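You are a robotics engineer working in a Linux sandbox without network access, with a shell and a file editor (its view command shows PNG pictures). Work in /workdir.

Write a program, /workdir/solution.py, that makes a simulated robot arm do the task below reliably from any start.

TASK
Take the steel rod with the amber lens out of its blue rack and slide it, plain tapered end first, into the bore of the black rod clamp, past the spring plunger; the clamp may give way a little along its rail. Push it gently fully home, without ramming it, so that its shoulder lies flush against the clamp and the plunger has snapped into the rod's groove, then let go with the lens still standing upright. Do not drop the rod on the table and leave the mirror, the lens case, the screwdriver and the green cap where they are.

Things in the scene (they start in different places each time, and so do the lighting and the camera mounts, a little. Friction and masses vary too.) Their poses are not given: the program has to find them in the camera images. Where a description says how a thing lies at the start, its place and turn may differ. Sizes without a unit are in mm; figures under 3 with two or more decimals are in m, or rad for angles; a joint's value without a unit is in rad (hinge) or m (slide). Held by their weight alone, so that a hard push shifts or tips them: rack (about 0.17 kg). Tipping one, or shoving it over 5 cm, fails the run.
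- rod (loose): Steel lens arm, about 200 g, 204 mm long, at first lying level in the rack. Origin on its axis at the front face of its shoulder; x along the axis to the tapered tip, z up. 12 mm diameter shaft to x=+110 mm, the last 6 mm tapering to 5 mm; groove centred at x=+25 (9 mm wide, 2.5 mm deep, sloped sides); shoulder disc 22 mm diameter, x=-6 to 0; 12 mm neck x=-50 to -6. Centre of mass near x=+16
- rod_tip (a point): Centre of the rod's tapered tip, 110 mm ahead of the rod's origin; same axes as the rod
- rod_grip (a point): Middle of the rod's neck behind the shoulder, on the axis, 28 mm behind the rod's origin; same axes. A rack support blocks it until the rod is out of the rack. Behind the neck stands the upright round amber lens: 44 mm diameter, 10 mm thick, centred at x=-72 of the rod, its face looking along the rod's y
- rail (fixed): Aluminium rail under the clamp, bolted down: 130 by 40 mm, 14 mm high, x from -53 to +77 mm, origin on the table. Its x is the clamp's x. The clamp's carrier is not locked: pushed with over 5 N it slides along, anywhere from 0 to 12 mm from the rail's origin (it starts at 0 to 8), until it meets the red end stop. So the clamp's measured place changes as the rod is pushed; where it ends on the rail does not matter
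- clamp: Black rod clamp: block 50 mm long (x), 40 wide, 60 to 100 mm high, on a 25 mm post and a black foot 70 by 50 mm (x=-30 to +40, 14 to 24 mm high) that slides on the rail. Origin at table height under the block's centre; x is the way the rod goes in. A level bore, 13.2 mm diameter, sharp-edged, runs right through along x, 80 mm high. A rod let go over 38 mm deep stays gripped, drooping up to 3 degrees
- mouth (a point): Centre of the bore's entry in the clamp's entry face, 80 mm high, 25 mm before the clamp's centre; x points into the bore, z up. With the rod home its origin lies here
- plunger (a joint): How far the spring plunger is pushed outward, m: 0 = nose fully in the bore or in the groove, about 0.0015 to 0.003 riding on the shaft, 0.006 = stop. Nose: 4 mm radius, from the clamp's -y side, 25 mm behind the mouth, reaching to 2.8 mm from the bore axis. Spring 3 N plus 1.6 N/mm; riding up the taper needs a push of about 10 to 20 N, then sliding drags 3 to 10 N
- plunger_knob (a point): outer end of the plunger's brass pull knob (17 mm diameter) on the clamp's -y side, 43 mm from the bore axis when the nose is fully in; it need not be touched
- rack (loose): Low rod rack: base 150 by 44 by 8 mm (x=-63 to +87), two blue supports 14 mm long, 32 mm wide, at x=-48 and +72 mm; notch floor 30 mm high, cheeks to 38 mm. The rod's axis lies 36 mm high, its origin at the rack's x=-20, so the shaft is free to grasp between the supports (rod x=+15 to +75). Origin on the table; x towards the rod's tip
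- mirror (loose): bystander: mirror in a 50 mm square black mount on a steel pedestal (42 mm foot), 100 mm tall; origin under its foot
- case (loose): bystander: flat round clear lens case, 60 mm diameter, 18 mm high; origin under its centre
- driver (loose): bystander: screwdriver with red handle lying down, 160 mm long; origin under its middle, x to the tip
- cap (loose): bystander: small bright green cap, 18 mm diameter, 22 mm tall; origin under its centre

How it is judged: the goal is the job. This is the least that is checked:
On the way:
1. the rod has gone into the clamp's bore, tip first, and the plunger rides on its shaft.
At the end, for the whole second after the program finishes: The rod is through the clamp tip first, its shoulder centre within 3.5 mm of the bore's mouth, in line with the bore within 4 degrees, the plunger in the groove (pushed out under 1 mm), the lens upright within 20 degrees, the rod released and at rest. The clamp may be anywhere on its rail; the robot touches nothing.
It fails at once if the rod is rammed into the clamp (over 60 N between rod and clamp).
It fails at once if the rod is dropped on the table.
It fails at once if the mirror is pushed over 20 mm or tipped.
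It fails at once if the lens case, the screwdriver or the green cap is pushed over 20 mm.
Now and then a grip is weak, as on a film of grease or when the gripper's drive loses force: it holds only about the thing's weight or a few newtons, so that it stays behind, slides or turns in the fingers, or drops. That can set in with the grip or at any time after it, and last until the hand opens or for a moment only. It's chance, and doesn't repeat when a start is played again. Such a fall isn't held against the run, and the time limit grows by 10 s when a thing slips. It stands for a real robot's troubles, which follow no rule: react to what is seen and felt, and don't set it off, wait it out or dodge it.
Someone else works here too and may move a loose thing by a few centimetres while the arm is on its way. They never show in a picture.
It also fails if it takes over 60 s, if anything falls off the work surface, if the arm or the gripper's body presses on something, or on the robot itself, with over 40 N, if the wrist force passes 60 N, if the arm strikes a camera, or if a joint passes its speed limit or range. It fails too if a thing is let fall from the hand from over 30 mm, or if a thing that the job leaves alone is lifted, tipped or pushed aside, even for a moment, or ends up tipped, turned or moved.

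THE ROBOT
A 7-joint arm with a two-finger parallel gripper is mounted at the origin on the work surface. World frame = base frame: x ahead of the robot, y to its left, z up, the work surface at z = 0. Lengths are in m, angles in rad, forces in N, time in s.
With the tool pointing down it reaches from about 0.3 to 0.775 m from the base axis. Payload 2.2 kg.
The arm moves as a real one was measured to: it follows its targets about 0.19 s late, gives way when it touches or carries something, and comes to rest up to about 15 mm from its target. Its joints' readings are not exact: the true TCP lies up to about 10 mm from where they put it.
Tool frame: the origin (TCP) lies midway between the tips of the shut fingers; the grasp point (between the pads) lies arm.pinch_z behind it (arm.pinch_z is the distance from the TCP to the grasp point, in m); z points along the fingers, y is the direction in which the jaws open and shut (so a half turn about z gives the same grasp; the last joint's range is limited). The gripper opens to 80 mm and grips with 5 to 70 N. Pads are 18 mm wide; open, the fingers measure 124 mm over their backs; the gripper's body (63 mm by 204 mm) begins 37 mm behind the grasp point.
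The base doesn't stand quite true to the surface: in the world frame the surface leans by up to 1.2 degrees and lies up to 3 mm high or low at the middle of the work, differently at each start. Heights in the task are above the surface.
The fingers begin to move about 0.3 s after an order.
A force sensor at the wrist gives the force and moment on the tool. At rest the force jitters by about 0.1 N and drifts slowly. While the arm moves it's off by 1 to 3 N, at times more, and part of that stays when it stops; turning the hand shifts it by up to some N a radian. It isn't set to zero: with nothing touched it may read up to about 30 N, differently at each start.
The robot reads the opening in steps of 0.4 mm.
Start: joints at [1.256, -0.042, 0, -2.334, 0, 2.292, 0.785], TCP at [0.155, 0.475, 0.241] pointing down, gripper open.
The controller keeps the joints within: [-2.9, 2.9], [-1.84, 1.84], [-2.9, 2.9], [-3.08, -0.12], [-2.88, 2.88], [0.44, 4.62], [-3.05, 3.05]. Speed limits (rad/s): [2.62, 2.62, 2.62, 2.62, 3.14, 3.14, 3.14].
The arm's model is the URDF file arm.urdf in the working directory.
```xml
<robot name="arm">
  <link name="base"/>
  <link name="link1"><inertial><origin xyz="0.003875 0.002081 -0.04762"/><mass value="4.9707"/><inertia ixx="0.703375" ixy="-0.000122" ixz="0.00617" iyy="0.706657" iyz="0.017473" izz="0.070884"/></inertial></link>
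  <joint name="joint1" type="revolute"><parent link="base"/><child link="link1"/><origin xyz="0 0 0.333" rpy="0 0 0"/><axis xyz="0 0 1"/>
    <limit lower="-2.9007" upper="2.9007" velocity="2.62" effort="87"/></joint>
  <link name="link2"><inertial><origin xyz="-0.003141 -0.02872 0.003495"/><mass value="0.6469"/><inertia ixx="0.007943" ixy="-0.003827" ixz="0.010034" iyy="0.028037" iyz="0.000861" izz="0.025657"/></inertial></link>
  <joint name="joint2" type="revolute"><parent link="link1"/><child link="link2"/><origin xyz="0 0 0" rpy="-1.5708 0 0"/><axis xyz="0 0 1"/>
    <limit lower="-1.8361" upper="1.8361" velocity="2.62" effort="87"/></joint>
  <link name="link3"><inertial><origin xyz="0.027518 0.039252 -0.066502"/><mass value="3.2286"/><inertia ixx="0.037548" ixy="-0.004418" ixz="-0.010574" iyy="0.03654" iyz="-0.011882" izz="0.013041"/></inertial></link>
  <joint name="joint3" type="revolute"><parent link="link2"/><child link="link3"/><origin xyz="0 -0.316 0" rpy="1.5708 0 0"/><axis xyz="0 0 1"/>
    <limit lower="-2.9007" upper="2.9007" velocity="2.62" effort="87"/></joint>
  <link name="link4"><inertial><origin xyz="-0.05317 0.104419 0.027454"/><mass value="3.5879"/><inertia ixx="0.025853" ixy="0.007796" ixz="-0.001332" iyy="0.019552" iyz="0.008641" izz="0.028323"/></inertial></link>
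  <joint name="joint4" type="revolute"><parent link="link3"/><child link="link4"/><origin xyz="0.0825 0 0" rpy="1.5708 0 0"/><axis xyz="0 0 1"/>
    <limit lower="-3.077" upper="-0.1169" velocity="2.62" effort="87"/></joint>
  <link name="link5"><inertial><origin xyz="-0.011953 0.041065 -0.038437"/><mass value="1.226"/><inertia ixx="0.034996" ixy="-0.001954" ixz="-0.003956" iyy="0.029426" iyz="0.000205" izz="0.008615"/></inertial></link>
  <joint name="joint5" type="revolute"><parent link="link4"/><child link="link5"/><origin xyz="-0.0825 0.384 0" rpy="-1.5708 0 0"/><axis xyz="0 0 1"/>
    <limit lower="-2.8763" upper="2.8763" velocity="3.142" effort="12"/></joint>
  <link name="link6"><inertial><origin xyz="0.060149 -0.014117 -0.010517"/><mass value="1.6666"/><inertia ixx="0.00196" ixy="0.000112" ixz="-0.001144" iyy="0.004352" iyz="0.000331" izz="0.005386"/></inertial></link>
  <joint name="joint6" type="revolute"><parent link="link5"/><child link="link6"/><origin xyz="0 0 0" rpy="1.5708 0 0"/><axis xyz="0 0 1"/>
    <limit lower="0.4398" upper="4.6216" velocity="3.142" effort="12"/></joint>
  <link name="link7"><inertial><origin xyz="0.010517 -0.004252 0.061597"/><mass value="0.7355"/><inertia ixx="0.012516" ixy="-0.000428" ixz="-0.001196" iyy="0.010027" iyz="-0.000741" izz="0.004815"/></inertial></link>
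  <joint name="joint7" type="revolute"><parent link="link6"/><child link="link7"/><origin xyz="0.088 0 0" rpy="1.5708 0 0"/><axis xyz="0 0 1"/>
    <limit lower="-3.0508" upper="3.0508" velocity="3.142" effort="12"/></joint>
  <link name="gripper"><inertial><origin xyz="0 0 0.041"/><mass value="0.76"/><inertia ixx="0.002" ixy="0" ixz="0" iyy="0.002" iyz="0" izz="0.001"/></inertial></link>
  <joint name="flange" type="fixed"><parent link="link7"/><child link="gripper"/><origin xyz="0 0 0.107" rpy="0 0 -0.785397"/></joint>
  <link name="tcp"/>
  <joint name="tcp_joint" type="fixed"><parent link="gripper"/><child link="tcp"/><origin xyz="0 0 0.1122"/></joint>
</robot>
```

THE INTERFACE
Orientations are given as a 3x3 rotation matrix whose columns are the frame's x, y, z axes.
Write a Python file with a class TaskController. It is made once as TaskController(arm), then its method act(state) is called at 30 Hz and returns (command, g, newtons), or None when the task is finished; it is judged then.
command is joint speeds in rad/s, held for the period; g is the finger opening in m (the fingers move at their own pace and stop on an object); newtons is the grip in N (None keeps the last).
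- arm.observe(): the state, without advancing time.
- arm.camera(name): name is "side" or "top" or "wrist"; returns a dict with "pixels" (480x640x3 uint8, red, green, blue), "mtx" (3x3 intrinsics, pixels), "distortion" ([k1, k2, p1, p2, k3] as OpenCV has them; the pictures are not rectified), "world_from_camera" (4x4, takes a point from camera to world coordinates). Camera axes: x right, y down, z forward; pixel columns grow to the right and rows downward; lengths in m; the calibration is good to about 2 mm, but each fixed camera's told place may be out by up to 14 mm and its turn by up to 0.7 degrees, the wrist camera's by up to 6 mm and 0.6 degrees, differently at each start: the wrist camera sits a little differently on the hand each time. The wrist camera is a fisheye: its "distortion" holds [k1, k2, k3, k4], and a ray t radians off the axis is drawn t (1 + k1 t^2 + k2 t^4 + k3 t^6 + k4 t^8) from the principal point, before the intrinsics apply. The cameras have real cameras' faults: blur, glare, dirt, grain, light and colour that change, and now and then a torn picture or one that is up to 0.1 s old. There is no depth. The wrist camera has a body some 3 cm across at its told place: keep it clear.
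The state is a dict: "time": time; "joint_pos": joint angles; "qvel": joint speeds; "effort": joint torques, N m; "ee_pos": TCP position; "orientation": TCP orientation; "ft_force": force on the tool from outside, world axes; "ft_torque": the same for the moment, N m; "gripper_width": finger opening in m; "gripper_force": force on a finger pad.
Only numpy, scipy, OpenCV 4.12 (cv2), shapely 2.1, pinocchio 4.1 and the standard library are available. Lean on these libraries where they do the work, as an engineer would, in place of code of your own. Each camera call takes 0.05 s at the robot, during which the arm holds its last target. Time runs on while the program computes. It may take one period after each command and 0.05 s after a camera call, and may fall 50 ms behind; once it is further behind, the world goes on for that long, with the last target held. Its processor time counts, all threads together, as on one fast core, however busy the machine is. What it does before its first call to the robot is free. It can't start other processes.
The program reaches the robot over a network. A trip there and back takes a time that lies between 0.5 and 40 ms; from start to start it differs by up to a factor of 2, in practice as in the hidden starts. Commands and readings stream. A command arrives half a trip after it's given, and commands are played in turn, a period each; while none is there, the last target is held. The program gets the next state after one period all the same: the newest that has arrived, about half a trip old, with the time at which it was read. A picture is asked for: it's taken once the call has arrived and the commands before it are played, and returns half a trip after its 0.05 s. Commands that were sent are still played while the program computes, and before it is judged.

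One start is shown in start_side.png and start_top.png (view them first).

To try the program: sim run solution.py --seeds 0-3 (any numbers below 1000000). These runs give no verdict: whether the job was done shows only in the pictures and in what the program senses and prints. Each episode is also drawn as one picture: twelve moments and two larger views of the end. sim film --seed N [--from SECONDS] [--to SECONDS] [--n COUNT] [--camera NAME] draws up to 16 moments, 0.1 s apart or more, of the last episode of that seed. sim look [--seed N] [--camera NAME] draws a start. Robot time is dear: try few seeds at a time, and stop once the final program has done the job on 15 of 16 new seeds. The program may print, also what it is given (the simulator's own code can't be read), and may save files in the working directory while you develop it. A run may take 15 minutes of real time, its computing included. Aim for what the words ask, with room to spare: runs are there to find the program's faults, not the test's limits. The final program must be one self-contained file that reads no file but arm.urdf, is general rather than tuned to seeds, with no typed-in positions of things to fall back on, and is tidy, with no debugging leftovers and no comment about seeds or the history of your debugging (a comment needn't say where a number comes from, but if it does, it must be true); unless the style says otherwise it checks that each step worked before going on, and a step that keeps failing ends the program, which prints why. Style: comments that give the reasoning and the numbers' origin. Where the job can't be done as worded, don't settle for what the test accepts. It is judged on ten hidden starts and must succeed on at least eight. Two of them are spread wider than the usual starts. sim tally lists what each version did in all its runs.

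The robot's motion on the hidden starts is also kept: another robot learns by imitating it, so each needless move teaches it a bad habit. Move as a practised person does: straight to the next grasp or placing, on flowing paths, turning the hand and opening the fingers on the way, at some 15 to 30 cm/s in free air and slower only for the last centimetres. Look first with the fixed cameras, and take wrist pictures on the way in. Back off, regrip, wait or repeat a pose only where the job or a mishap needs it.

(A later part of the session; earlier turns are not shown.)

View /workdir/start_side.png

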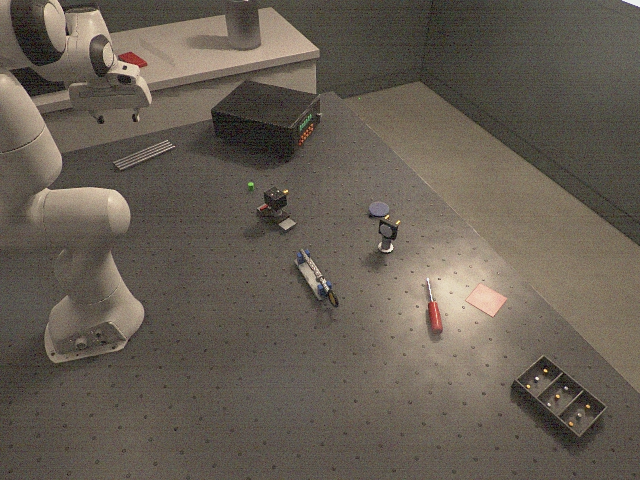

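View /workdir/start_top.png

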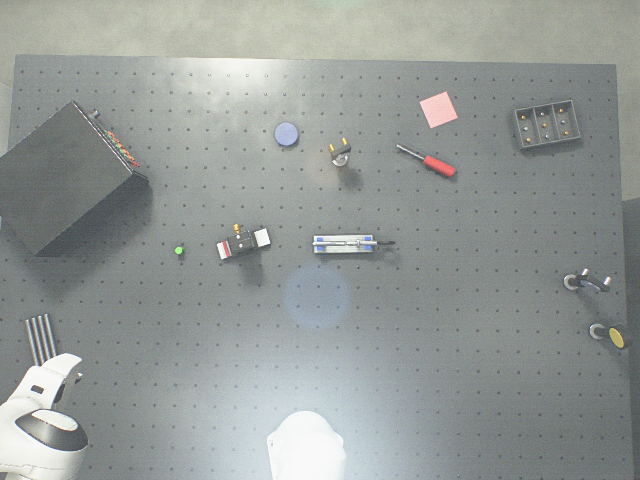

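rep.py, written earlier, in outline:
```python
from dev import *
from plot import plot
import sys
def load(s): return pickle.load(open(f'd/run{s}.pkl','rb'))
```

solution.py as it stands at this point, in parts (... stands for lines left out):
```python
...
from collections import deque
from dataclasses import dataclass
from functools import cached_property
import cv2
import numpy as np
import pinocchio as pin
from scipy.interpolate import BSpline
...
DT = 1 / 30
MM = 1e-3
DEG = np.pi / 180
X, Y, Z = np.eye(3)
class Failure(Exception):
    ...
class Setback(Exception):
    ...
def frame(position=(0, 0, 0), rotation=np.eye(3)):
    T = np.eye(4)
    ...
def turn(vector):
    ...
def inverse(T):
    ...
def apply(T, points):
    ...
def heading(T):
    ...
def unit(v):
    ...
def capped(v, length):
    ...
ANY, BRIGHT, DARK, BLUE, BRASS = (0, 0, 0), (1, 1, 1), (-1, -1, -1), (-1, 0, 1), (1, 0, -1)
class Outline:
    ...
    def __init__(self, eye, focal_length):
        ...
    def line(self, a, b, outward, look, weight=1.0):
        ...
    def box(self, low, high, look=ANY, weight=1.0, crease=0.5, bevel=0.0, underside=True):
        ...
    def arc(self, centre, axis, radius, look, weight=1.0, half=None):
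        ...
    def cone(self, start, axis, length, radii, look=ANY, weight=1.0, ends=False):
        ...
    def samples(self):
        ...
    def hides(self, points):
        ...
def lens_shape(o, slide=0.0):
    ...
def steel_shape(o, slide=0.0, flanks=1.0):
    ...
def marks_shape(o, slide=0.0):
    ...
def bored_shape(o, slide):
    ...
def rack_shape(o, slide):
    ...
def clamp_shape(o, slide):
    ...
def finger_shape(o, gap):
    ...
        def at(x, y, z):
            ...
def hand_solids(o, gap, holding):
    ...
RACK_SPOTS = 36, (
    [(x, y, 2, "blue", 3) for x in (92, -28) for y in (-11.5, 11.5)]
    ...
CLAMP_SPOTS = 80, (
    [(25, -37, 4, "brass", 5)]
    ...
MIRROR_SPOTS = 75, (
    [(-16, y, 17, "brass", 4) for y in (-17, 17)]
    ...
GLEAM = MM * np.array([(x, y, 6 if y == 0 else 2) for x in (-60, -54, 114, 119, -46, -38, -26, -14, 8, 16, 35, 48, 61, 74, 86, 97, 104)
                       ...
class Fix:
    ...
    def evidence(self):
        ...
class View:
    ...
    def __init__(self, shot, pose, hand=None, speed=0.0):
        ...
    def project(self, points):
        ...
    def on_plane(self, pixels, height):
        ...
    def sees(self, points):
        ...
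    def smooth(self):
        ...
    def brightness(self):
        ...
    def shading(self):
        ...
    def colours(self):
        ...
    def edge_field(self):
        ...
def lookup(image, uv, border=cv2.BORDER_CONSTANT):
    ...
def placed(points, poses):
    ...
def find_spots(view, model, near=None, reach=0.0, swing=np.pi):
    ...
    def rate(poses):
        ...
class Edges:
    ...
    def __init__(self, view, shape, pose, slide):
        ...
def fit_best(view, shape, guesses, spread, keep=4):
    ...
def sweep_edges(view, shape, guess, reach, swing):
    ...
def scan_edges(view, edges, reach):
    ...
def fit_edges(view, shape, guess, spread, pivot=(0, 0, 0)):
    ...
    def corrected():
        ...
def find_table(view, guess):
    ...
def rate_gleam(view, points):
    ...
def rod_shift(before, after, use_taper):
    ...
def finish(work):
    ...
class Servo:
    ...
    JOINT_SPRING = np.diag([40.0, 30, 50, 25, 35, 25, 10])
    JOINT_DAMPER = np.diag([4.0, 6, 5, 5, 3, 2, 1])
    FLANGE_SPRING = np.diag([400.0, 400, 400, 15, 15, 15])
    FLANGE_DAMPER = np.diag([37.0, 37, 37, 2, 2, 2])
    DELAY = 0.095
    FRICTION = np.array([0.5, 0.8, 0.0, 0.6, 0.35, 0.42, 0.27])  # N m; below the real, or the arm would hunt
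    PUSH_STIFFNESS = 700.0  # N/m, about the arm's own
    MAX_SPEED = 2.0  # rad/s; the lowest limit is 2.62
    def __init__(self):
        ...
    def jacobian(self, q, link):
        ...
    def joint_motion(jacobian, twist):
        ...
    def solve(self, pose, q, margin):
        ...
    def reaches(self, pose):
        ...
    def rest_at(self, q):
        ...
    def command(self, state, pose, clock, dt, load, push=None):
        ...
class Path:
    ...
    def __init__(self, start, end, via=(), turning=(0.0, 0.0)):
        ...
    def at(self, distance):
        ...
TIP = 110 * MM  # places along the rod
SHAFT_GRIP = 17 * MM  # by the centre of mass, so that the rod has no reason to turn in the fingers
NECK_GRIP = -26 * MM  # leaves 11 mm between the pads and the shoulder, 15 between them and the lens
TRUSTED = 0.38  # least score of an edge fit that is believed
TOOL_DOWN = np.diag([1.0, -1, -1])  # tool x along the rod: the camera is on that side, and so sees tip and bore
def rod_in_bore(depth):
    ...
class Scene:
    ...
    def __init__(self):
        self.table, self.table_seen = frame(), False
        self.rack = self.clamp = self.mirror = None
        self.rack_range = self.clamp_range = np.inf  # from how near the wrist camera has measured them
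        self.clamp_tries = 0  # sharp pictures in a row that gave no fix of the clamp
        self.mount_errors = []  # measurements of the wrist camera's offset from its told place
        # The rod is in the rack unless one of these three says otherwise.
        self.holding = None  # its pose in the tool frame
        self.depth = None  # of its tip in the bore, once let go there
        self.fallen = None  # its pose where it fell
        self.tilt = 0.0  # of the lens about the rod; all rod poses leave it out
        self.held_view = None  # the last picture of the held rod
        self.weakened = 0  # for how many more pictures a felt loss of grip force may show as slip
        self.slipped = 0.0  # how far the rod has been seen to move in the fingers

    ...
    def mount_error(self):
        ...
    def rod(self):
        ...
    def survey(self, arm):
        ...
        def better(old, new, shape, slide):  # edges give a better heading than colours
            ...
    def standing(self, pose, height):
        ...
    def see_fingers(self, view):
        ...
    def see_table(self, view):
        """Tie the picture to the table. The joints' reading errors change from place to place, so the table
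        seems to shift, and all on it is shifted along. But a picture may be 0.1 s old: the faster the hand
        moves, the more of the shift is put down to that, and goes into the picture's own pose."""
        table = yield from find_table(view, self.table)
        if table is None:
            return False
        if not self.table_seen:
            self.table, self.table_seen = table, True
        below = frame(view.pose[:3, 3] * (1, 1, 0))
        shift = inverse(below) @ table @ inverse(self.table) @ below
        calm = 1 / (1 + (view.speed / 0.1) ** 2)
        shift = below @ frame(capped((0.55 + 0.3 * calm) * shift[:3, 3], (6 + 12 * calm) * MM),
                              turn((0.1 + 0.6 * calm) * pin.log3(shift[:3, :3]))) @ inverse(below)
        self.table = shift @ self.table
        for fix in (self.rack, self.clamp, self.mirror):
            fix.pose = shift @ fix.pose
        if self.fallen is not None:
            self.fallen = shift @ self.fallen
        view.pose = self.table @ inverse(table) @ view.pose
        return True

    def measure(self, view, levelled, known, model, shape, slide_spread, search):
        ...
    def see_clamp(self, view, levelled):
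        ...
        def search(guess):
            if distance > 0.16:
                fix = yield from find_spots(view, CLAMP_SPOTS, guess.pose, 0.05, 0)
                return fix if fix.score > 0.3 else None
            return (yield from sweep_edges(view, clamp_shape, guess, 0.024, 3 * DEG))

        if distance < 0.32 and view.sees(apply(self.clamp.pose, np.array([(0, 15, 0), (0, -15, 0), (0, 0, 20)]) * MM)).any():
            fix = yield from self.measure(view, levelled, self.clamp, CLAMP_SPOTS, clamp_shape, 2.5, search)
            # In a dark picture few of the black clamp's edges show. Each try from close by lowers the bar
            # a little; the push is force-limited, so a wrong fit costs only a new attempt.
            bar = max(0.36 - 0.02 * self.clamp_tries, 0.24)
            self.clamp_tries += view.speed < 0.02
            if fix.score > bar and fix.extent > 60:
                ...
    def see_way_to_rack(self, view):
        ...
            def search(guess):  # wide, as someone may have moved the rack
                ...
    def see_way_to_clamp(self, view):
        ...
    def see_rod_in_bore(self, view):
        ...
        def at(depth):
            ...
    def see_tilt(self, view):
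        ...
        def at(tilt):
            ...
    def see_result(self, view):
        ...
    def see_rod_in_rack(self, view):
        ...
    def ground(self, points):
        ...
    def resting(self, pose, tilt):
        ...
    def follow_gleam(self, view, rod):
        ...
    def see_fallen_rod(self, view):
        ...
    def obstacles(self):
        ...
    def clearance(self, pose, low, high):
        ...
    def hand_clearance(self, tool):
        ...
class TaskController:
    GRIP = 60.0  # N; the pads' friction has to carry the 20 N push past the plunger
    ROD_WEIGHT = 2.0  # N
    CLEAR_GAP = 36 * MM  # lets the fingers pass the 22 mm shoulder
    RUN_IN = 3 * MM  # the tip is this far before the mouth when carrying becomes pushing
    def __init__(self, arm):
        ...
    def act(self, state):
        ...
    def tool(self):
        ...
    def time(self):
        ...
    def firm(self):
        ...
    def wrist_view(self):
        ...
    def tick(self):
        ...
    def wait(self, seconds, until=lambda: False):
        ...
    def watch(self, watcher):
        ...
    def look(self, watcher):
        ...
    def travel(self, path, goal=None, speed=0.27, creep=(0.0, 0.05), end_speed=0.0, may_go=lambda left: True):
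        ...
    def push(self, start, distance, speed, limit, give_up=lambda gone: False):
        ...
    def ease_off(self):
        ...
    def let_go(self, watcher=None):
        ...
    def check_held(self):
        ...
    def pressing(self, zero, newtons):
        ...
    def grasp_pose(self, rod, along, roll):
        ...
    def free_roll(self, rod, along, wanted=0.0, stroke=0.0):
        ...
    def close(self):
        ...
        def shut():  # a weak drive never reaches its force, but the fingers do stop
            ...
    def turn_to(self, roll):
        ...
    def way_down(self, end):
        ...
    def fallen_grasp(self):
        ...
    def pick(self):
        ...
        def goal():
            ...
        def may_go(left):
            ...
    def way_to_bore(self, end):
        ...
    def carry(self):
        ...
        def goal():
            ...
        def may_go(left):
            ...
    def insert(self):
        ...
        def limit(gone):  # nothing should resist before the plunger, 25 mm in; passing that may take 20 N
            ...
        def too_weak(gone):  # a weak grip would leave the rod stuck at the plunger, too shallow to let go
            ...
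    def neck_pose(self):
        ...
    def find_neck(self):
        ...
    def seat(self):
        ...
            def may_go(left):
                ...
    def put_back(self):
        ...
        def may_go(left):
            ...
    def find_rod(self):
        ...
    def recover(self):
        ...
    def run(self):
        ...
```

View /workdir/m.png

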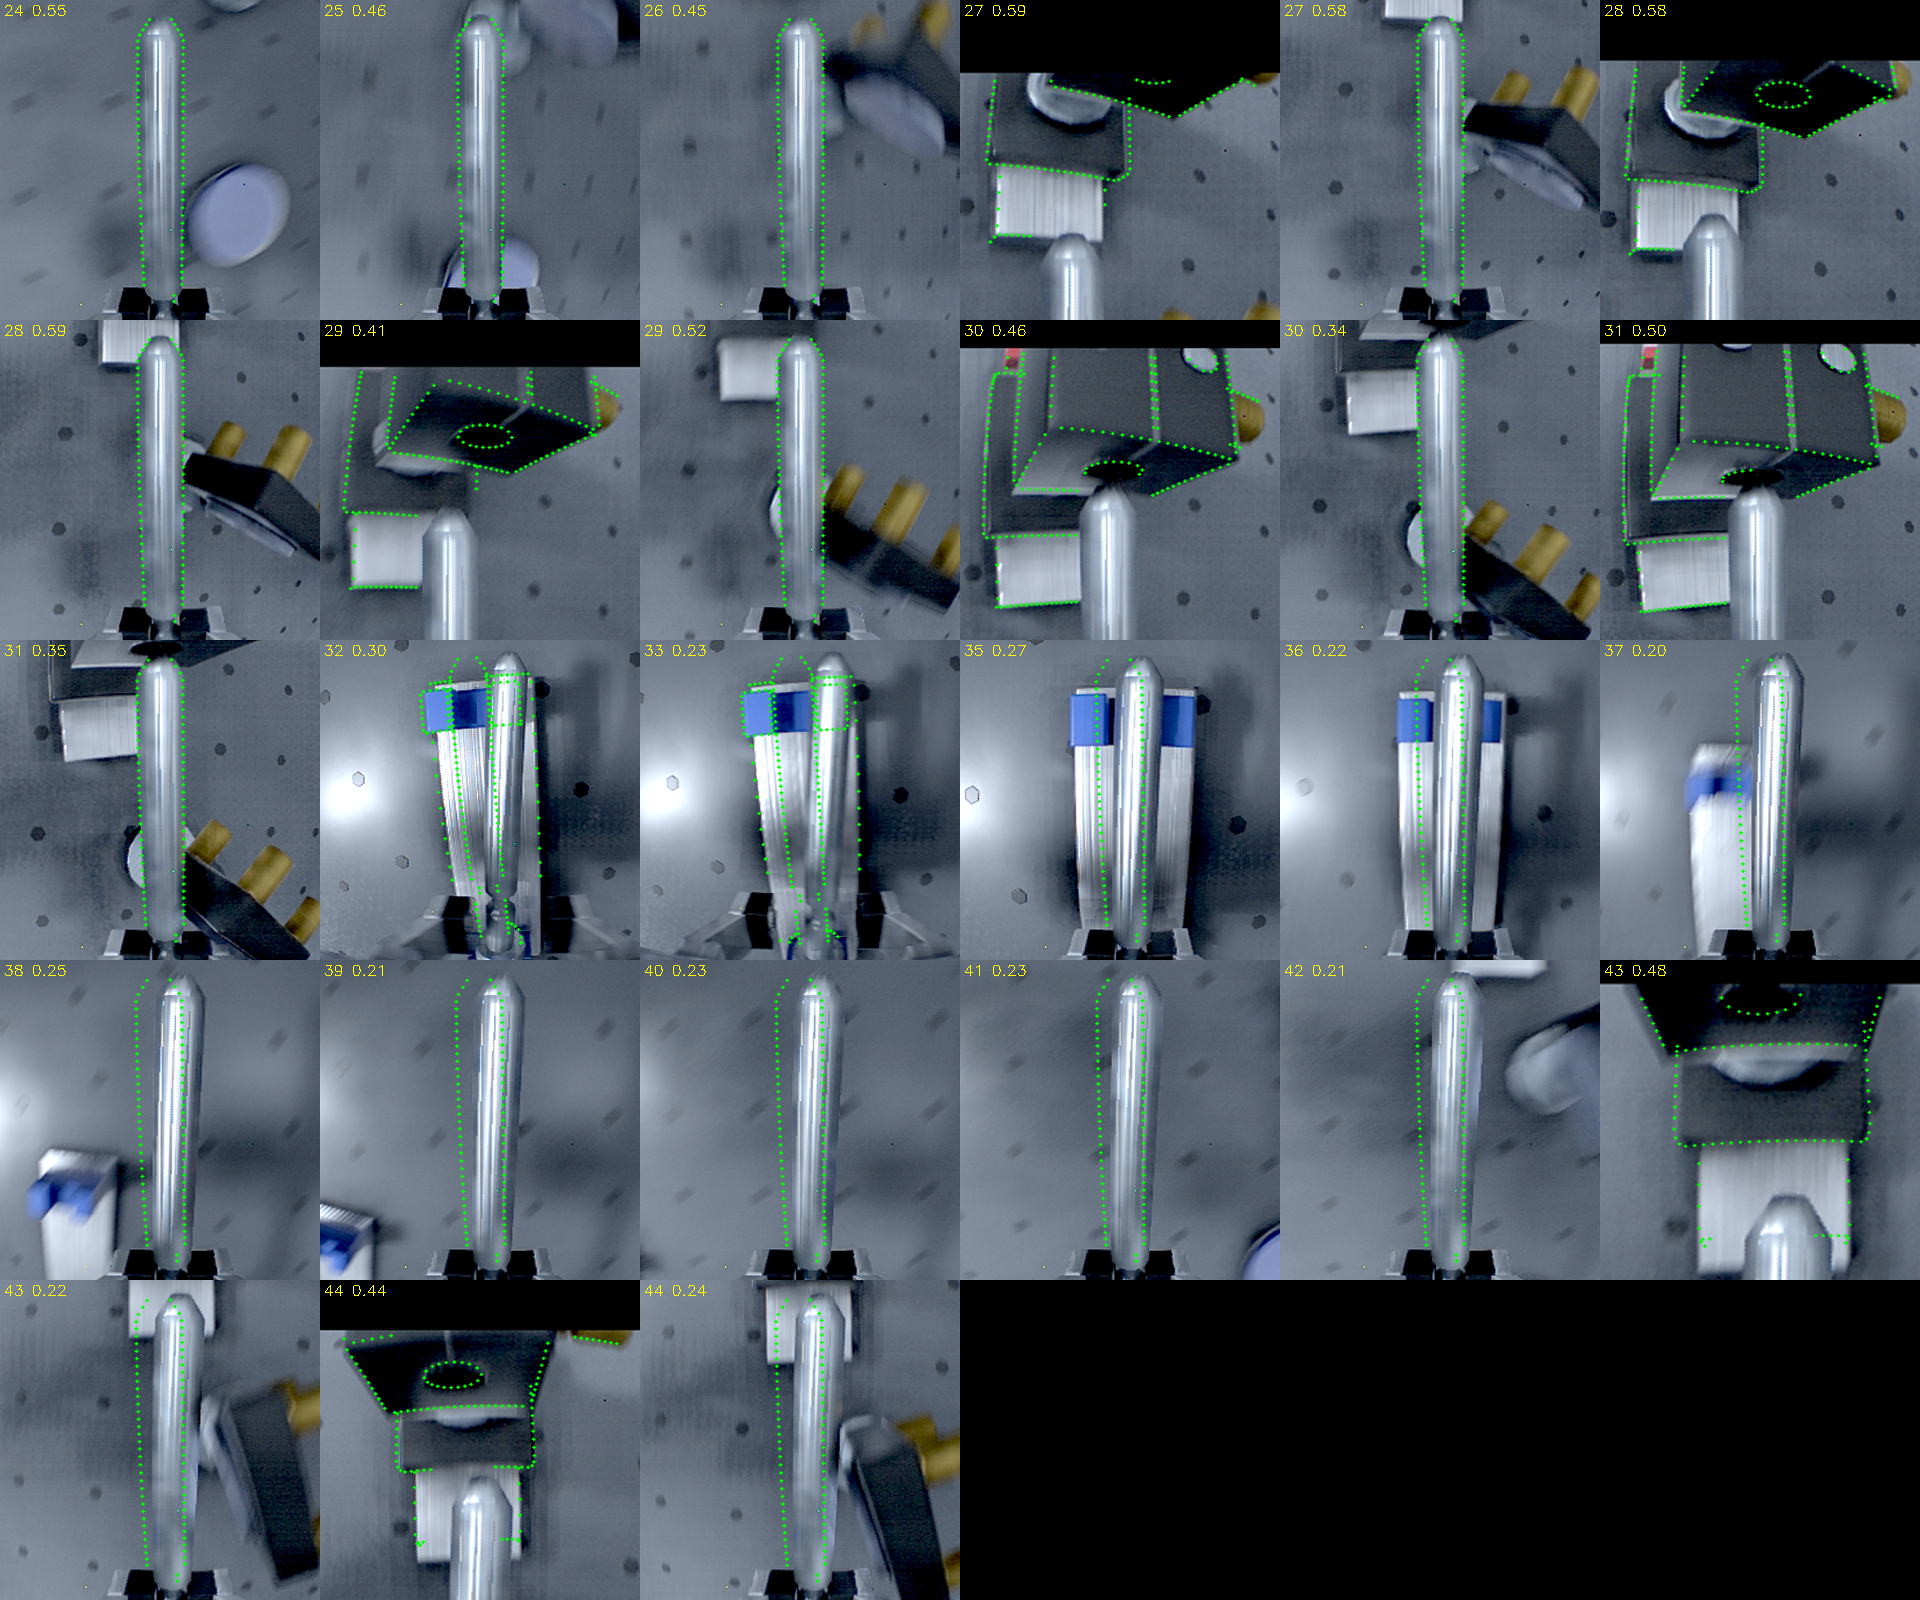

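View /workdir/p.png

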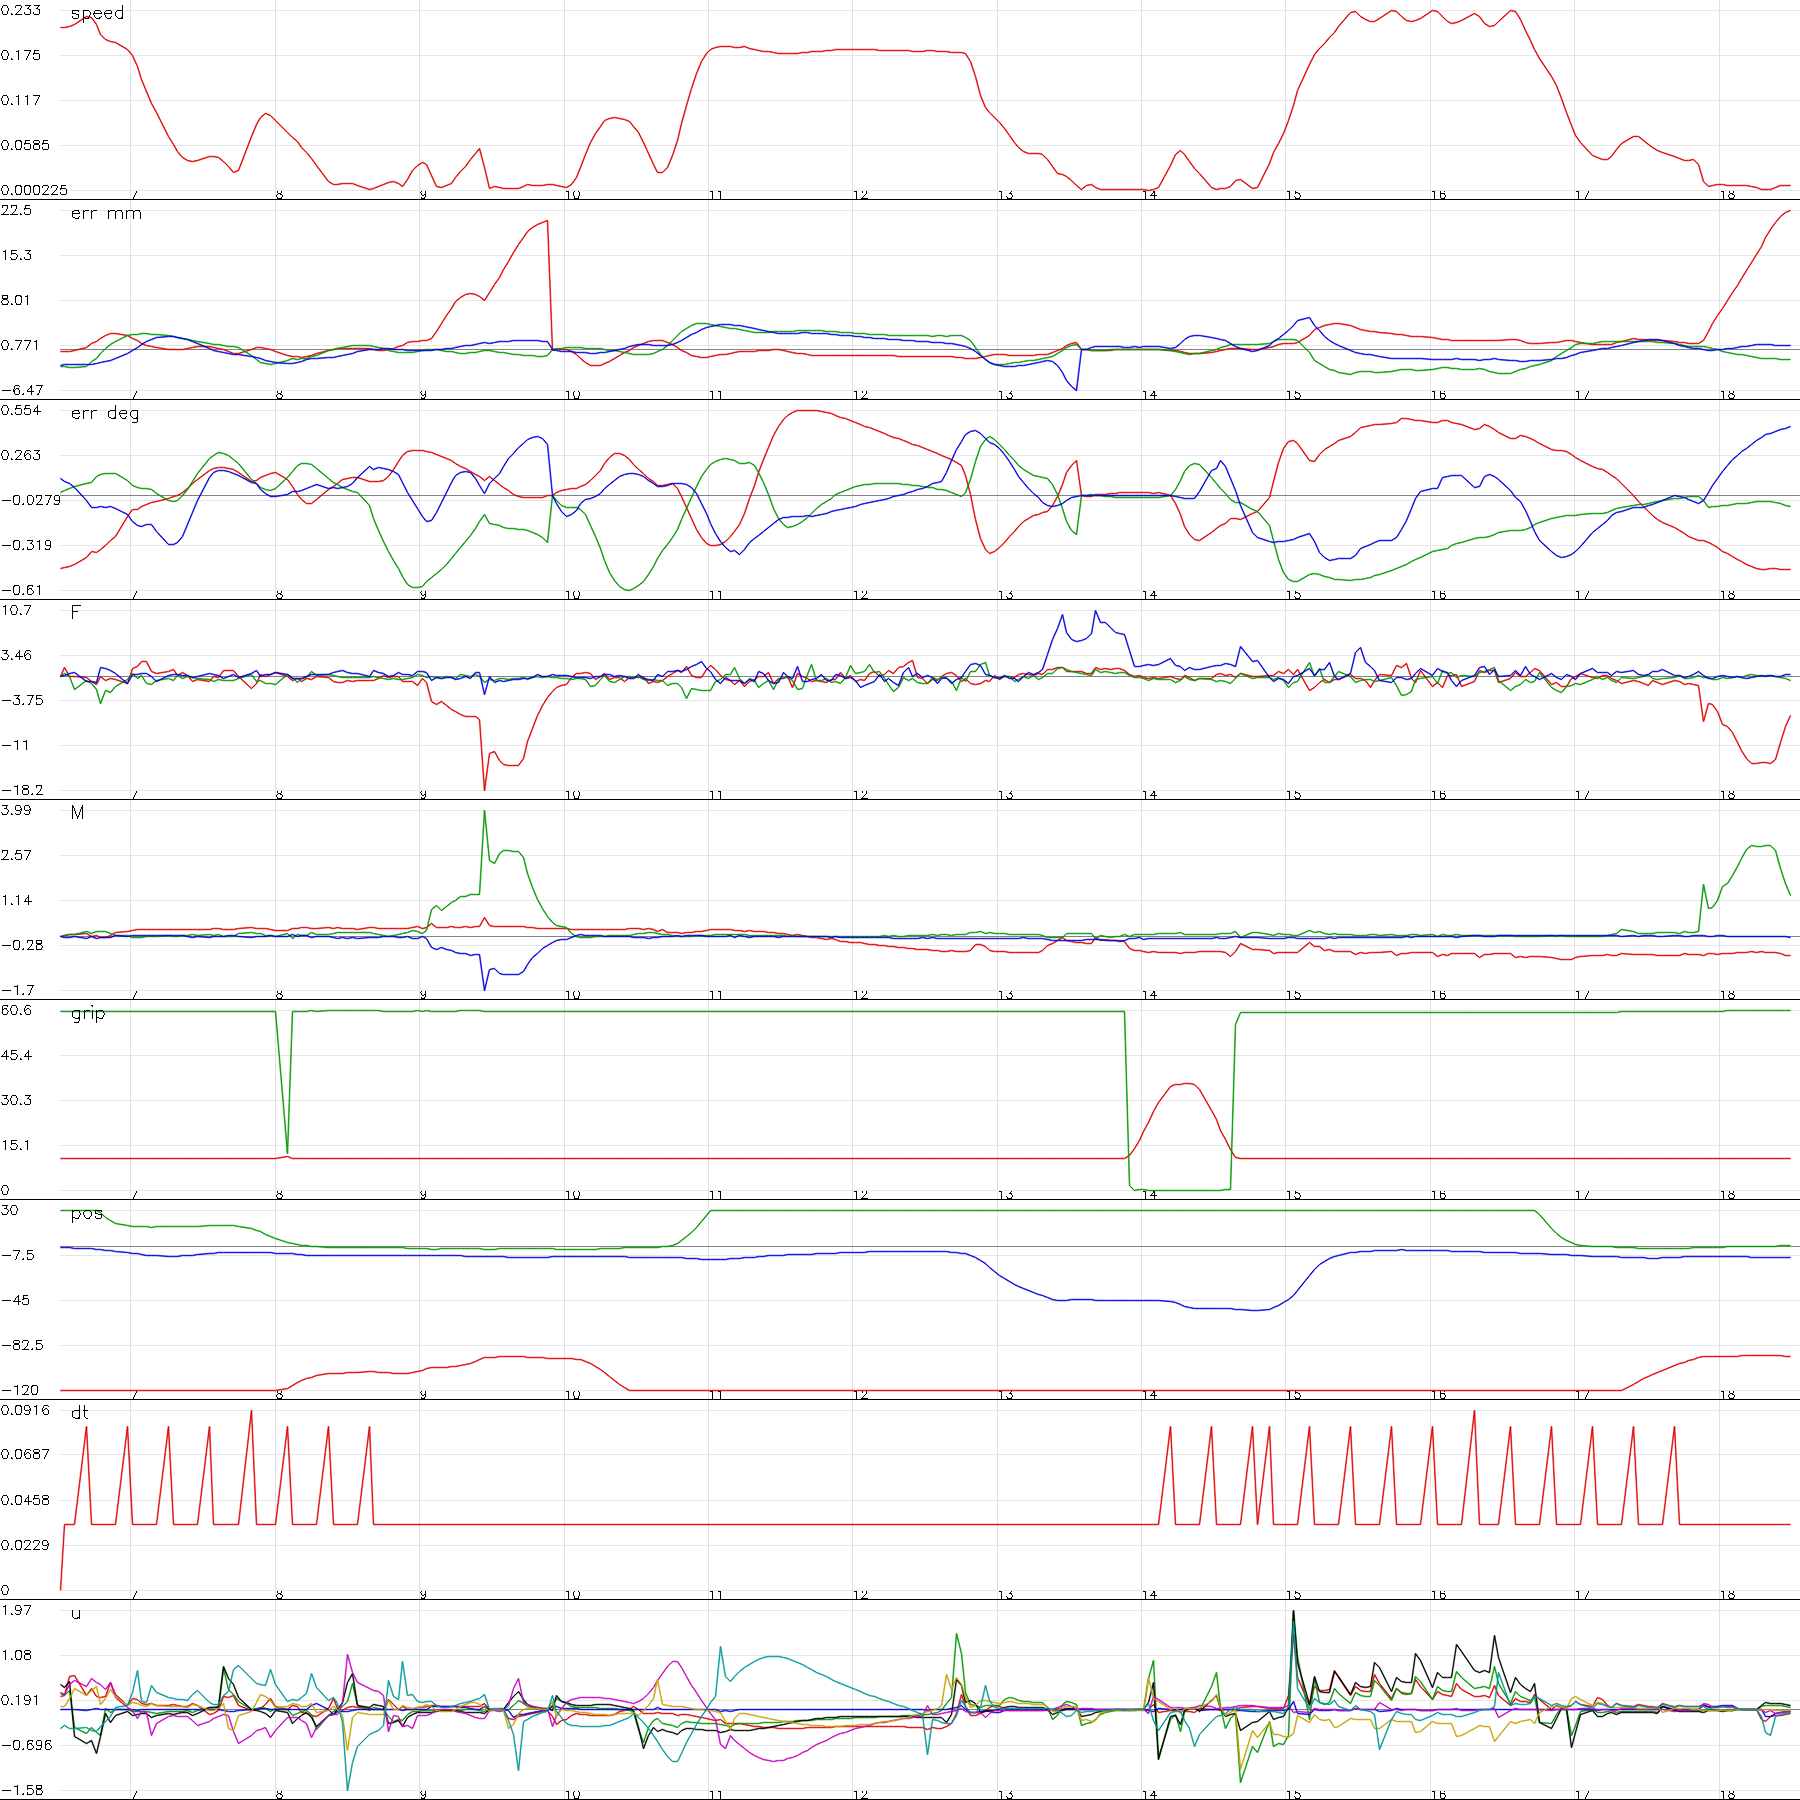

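```bash
cd /workdir && cat > t20.py <<'E'
from rep import *
import glob
np.set_printoptions(precision=1,suppress=True)
for f in sorted(glob.glob('d/run*.pkl')):
    L=pickle.load(open(f,'rb'))
    try:
        S=[s['scene'] for s in L['shots'] if s['scene']['table_seen']]
        a=S[0];b=[s for s in S if s['holding'] is not None and s['clamp_range']<0.14][0]
        o=[(apply(inverse(b['table']),b[k]['pose'][:3,3])-apply(inverse(a['table']),a[k]['pose'][:3,3]))[:2]*1e3 for k in('rack','clamp')]
        print(f,*o,o[1]-o[0], round((heading(b['table'])-heading(a['table']))/DEG,2))
    except Exception as e: print(f,repr(e))
L=load(107)
V=[View(s['shot'],s['pose'],s['hand']) for s in L['shots']]
for i in range(24,31):
    for u in (False,True):
        m,s=rod_shift(V[i],V[i+1],u);print(i,u,s,apply(m,.11*X)*1e3)
E
python t20.py
```

```text
d/run1.pkl KeyError('scene')
d/run10.pkl [17.6  1.3] [13.   3.7] [-4.6  2.3] 0.1
d/run1002.pkl KeyError('scene')
d/run1003.pkl KeyError('scene')
d/run1004.pkl KeyError('scene')
d/run1007.pkl KeyError('scene')
d/run101.pkl [14.  14.9] [10.6 13.6] [-3.4 -1.3] -0.02
d/run102.pkl [-1.9  1.9] [-1.4  0. ] [ 0.5 -1.9] -0.08
d/run107.pkl [18.1 22.3] [15.2 28.1] [-2.9  5.8] 0.13
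d/run11.pkl [ 5.3 -1.9] [24.9  3.4] [19.6  5.3] 0.11
d/run12.pkl [ 9.7 -6. ] [ 5.9 -5.1] [-3.8  0.9] 0.14
d/run126.pkl [14.4 10.5] [ 7.8 11.5] [-6.6  1. ] 0.12
d/run13.pkl [-2.6 -3.2] [-5.  -5.6] [-2.4 -2.5] 0.08
d/run141.pkl [17.5 14.6] [13.6 12.4] [-4.  -2.2] 0.08
d/run148.pkl [11.6 15.2] [ 9.5 17.1] [-2.   1.9] 0.15
d/run2.pkl [0.5 2.9] [-1.8 -0.6] [-2.3 -3.5] 0.12
d/run3.pkl [ 9.1 17.5] [ 6.9 15.1] [-2.2 -2.4] 0.11
d/run4.pkl KeyError('scene')
d/run5.pkl KeyError('scene')
d/run6.pkl [11.9 10.7] [10.8 11.5] [-1.1  0.8] 0.1
d/run7.pkl KeyError('scene')
d/run8.pkl KeyError('scene')
d/run9.pkl [0.  0.6] [-1.7  0.4] [-1.8 -0.3] 0.14
24 False 0.004020176362246275 [110.   0.   0.]
24 True 0.10494216531515121 [110.    0.   -0.1]
25 False 0.09365221112966537 [110.    0.    0.1]
25 True 0.39306873083114624 [110.1   0.    0.3]
26 False 0.03508750721812248 [110.   0.   0.]
26 True 0.03508750721812248 [110.   0.   0.]
27 False 0.03864649683237076 [110.   0.   0.]
27 True 0.14669136703014374 [110.    0.   -0.1]
28 False 0.09623417258262634 [110.    0.   -0.1]
28 True 0.09623417258262634 [110.    0.   -0.1]
29 False 2.512380838394165 [110.1   0.   -1.6]
29 True 2.512380838394165 [110.1   0.   -1.6]
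30 False 0.008547202683985233 [110.   0.  -0.]
30 True 1.5039902031421661 [109.7   0.   -1. ]
```

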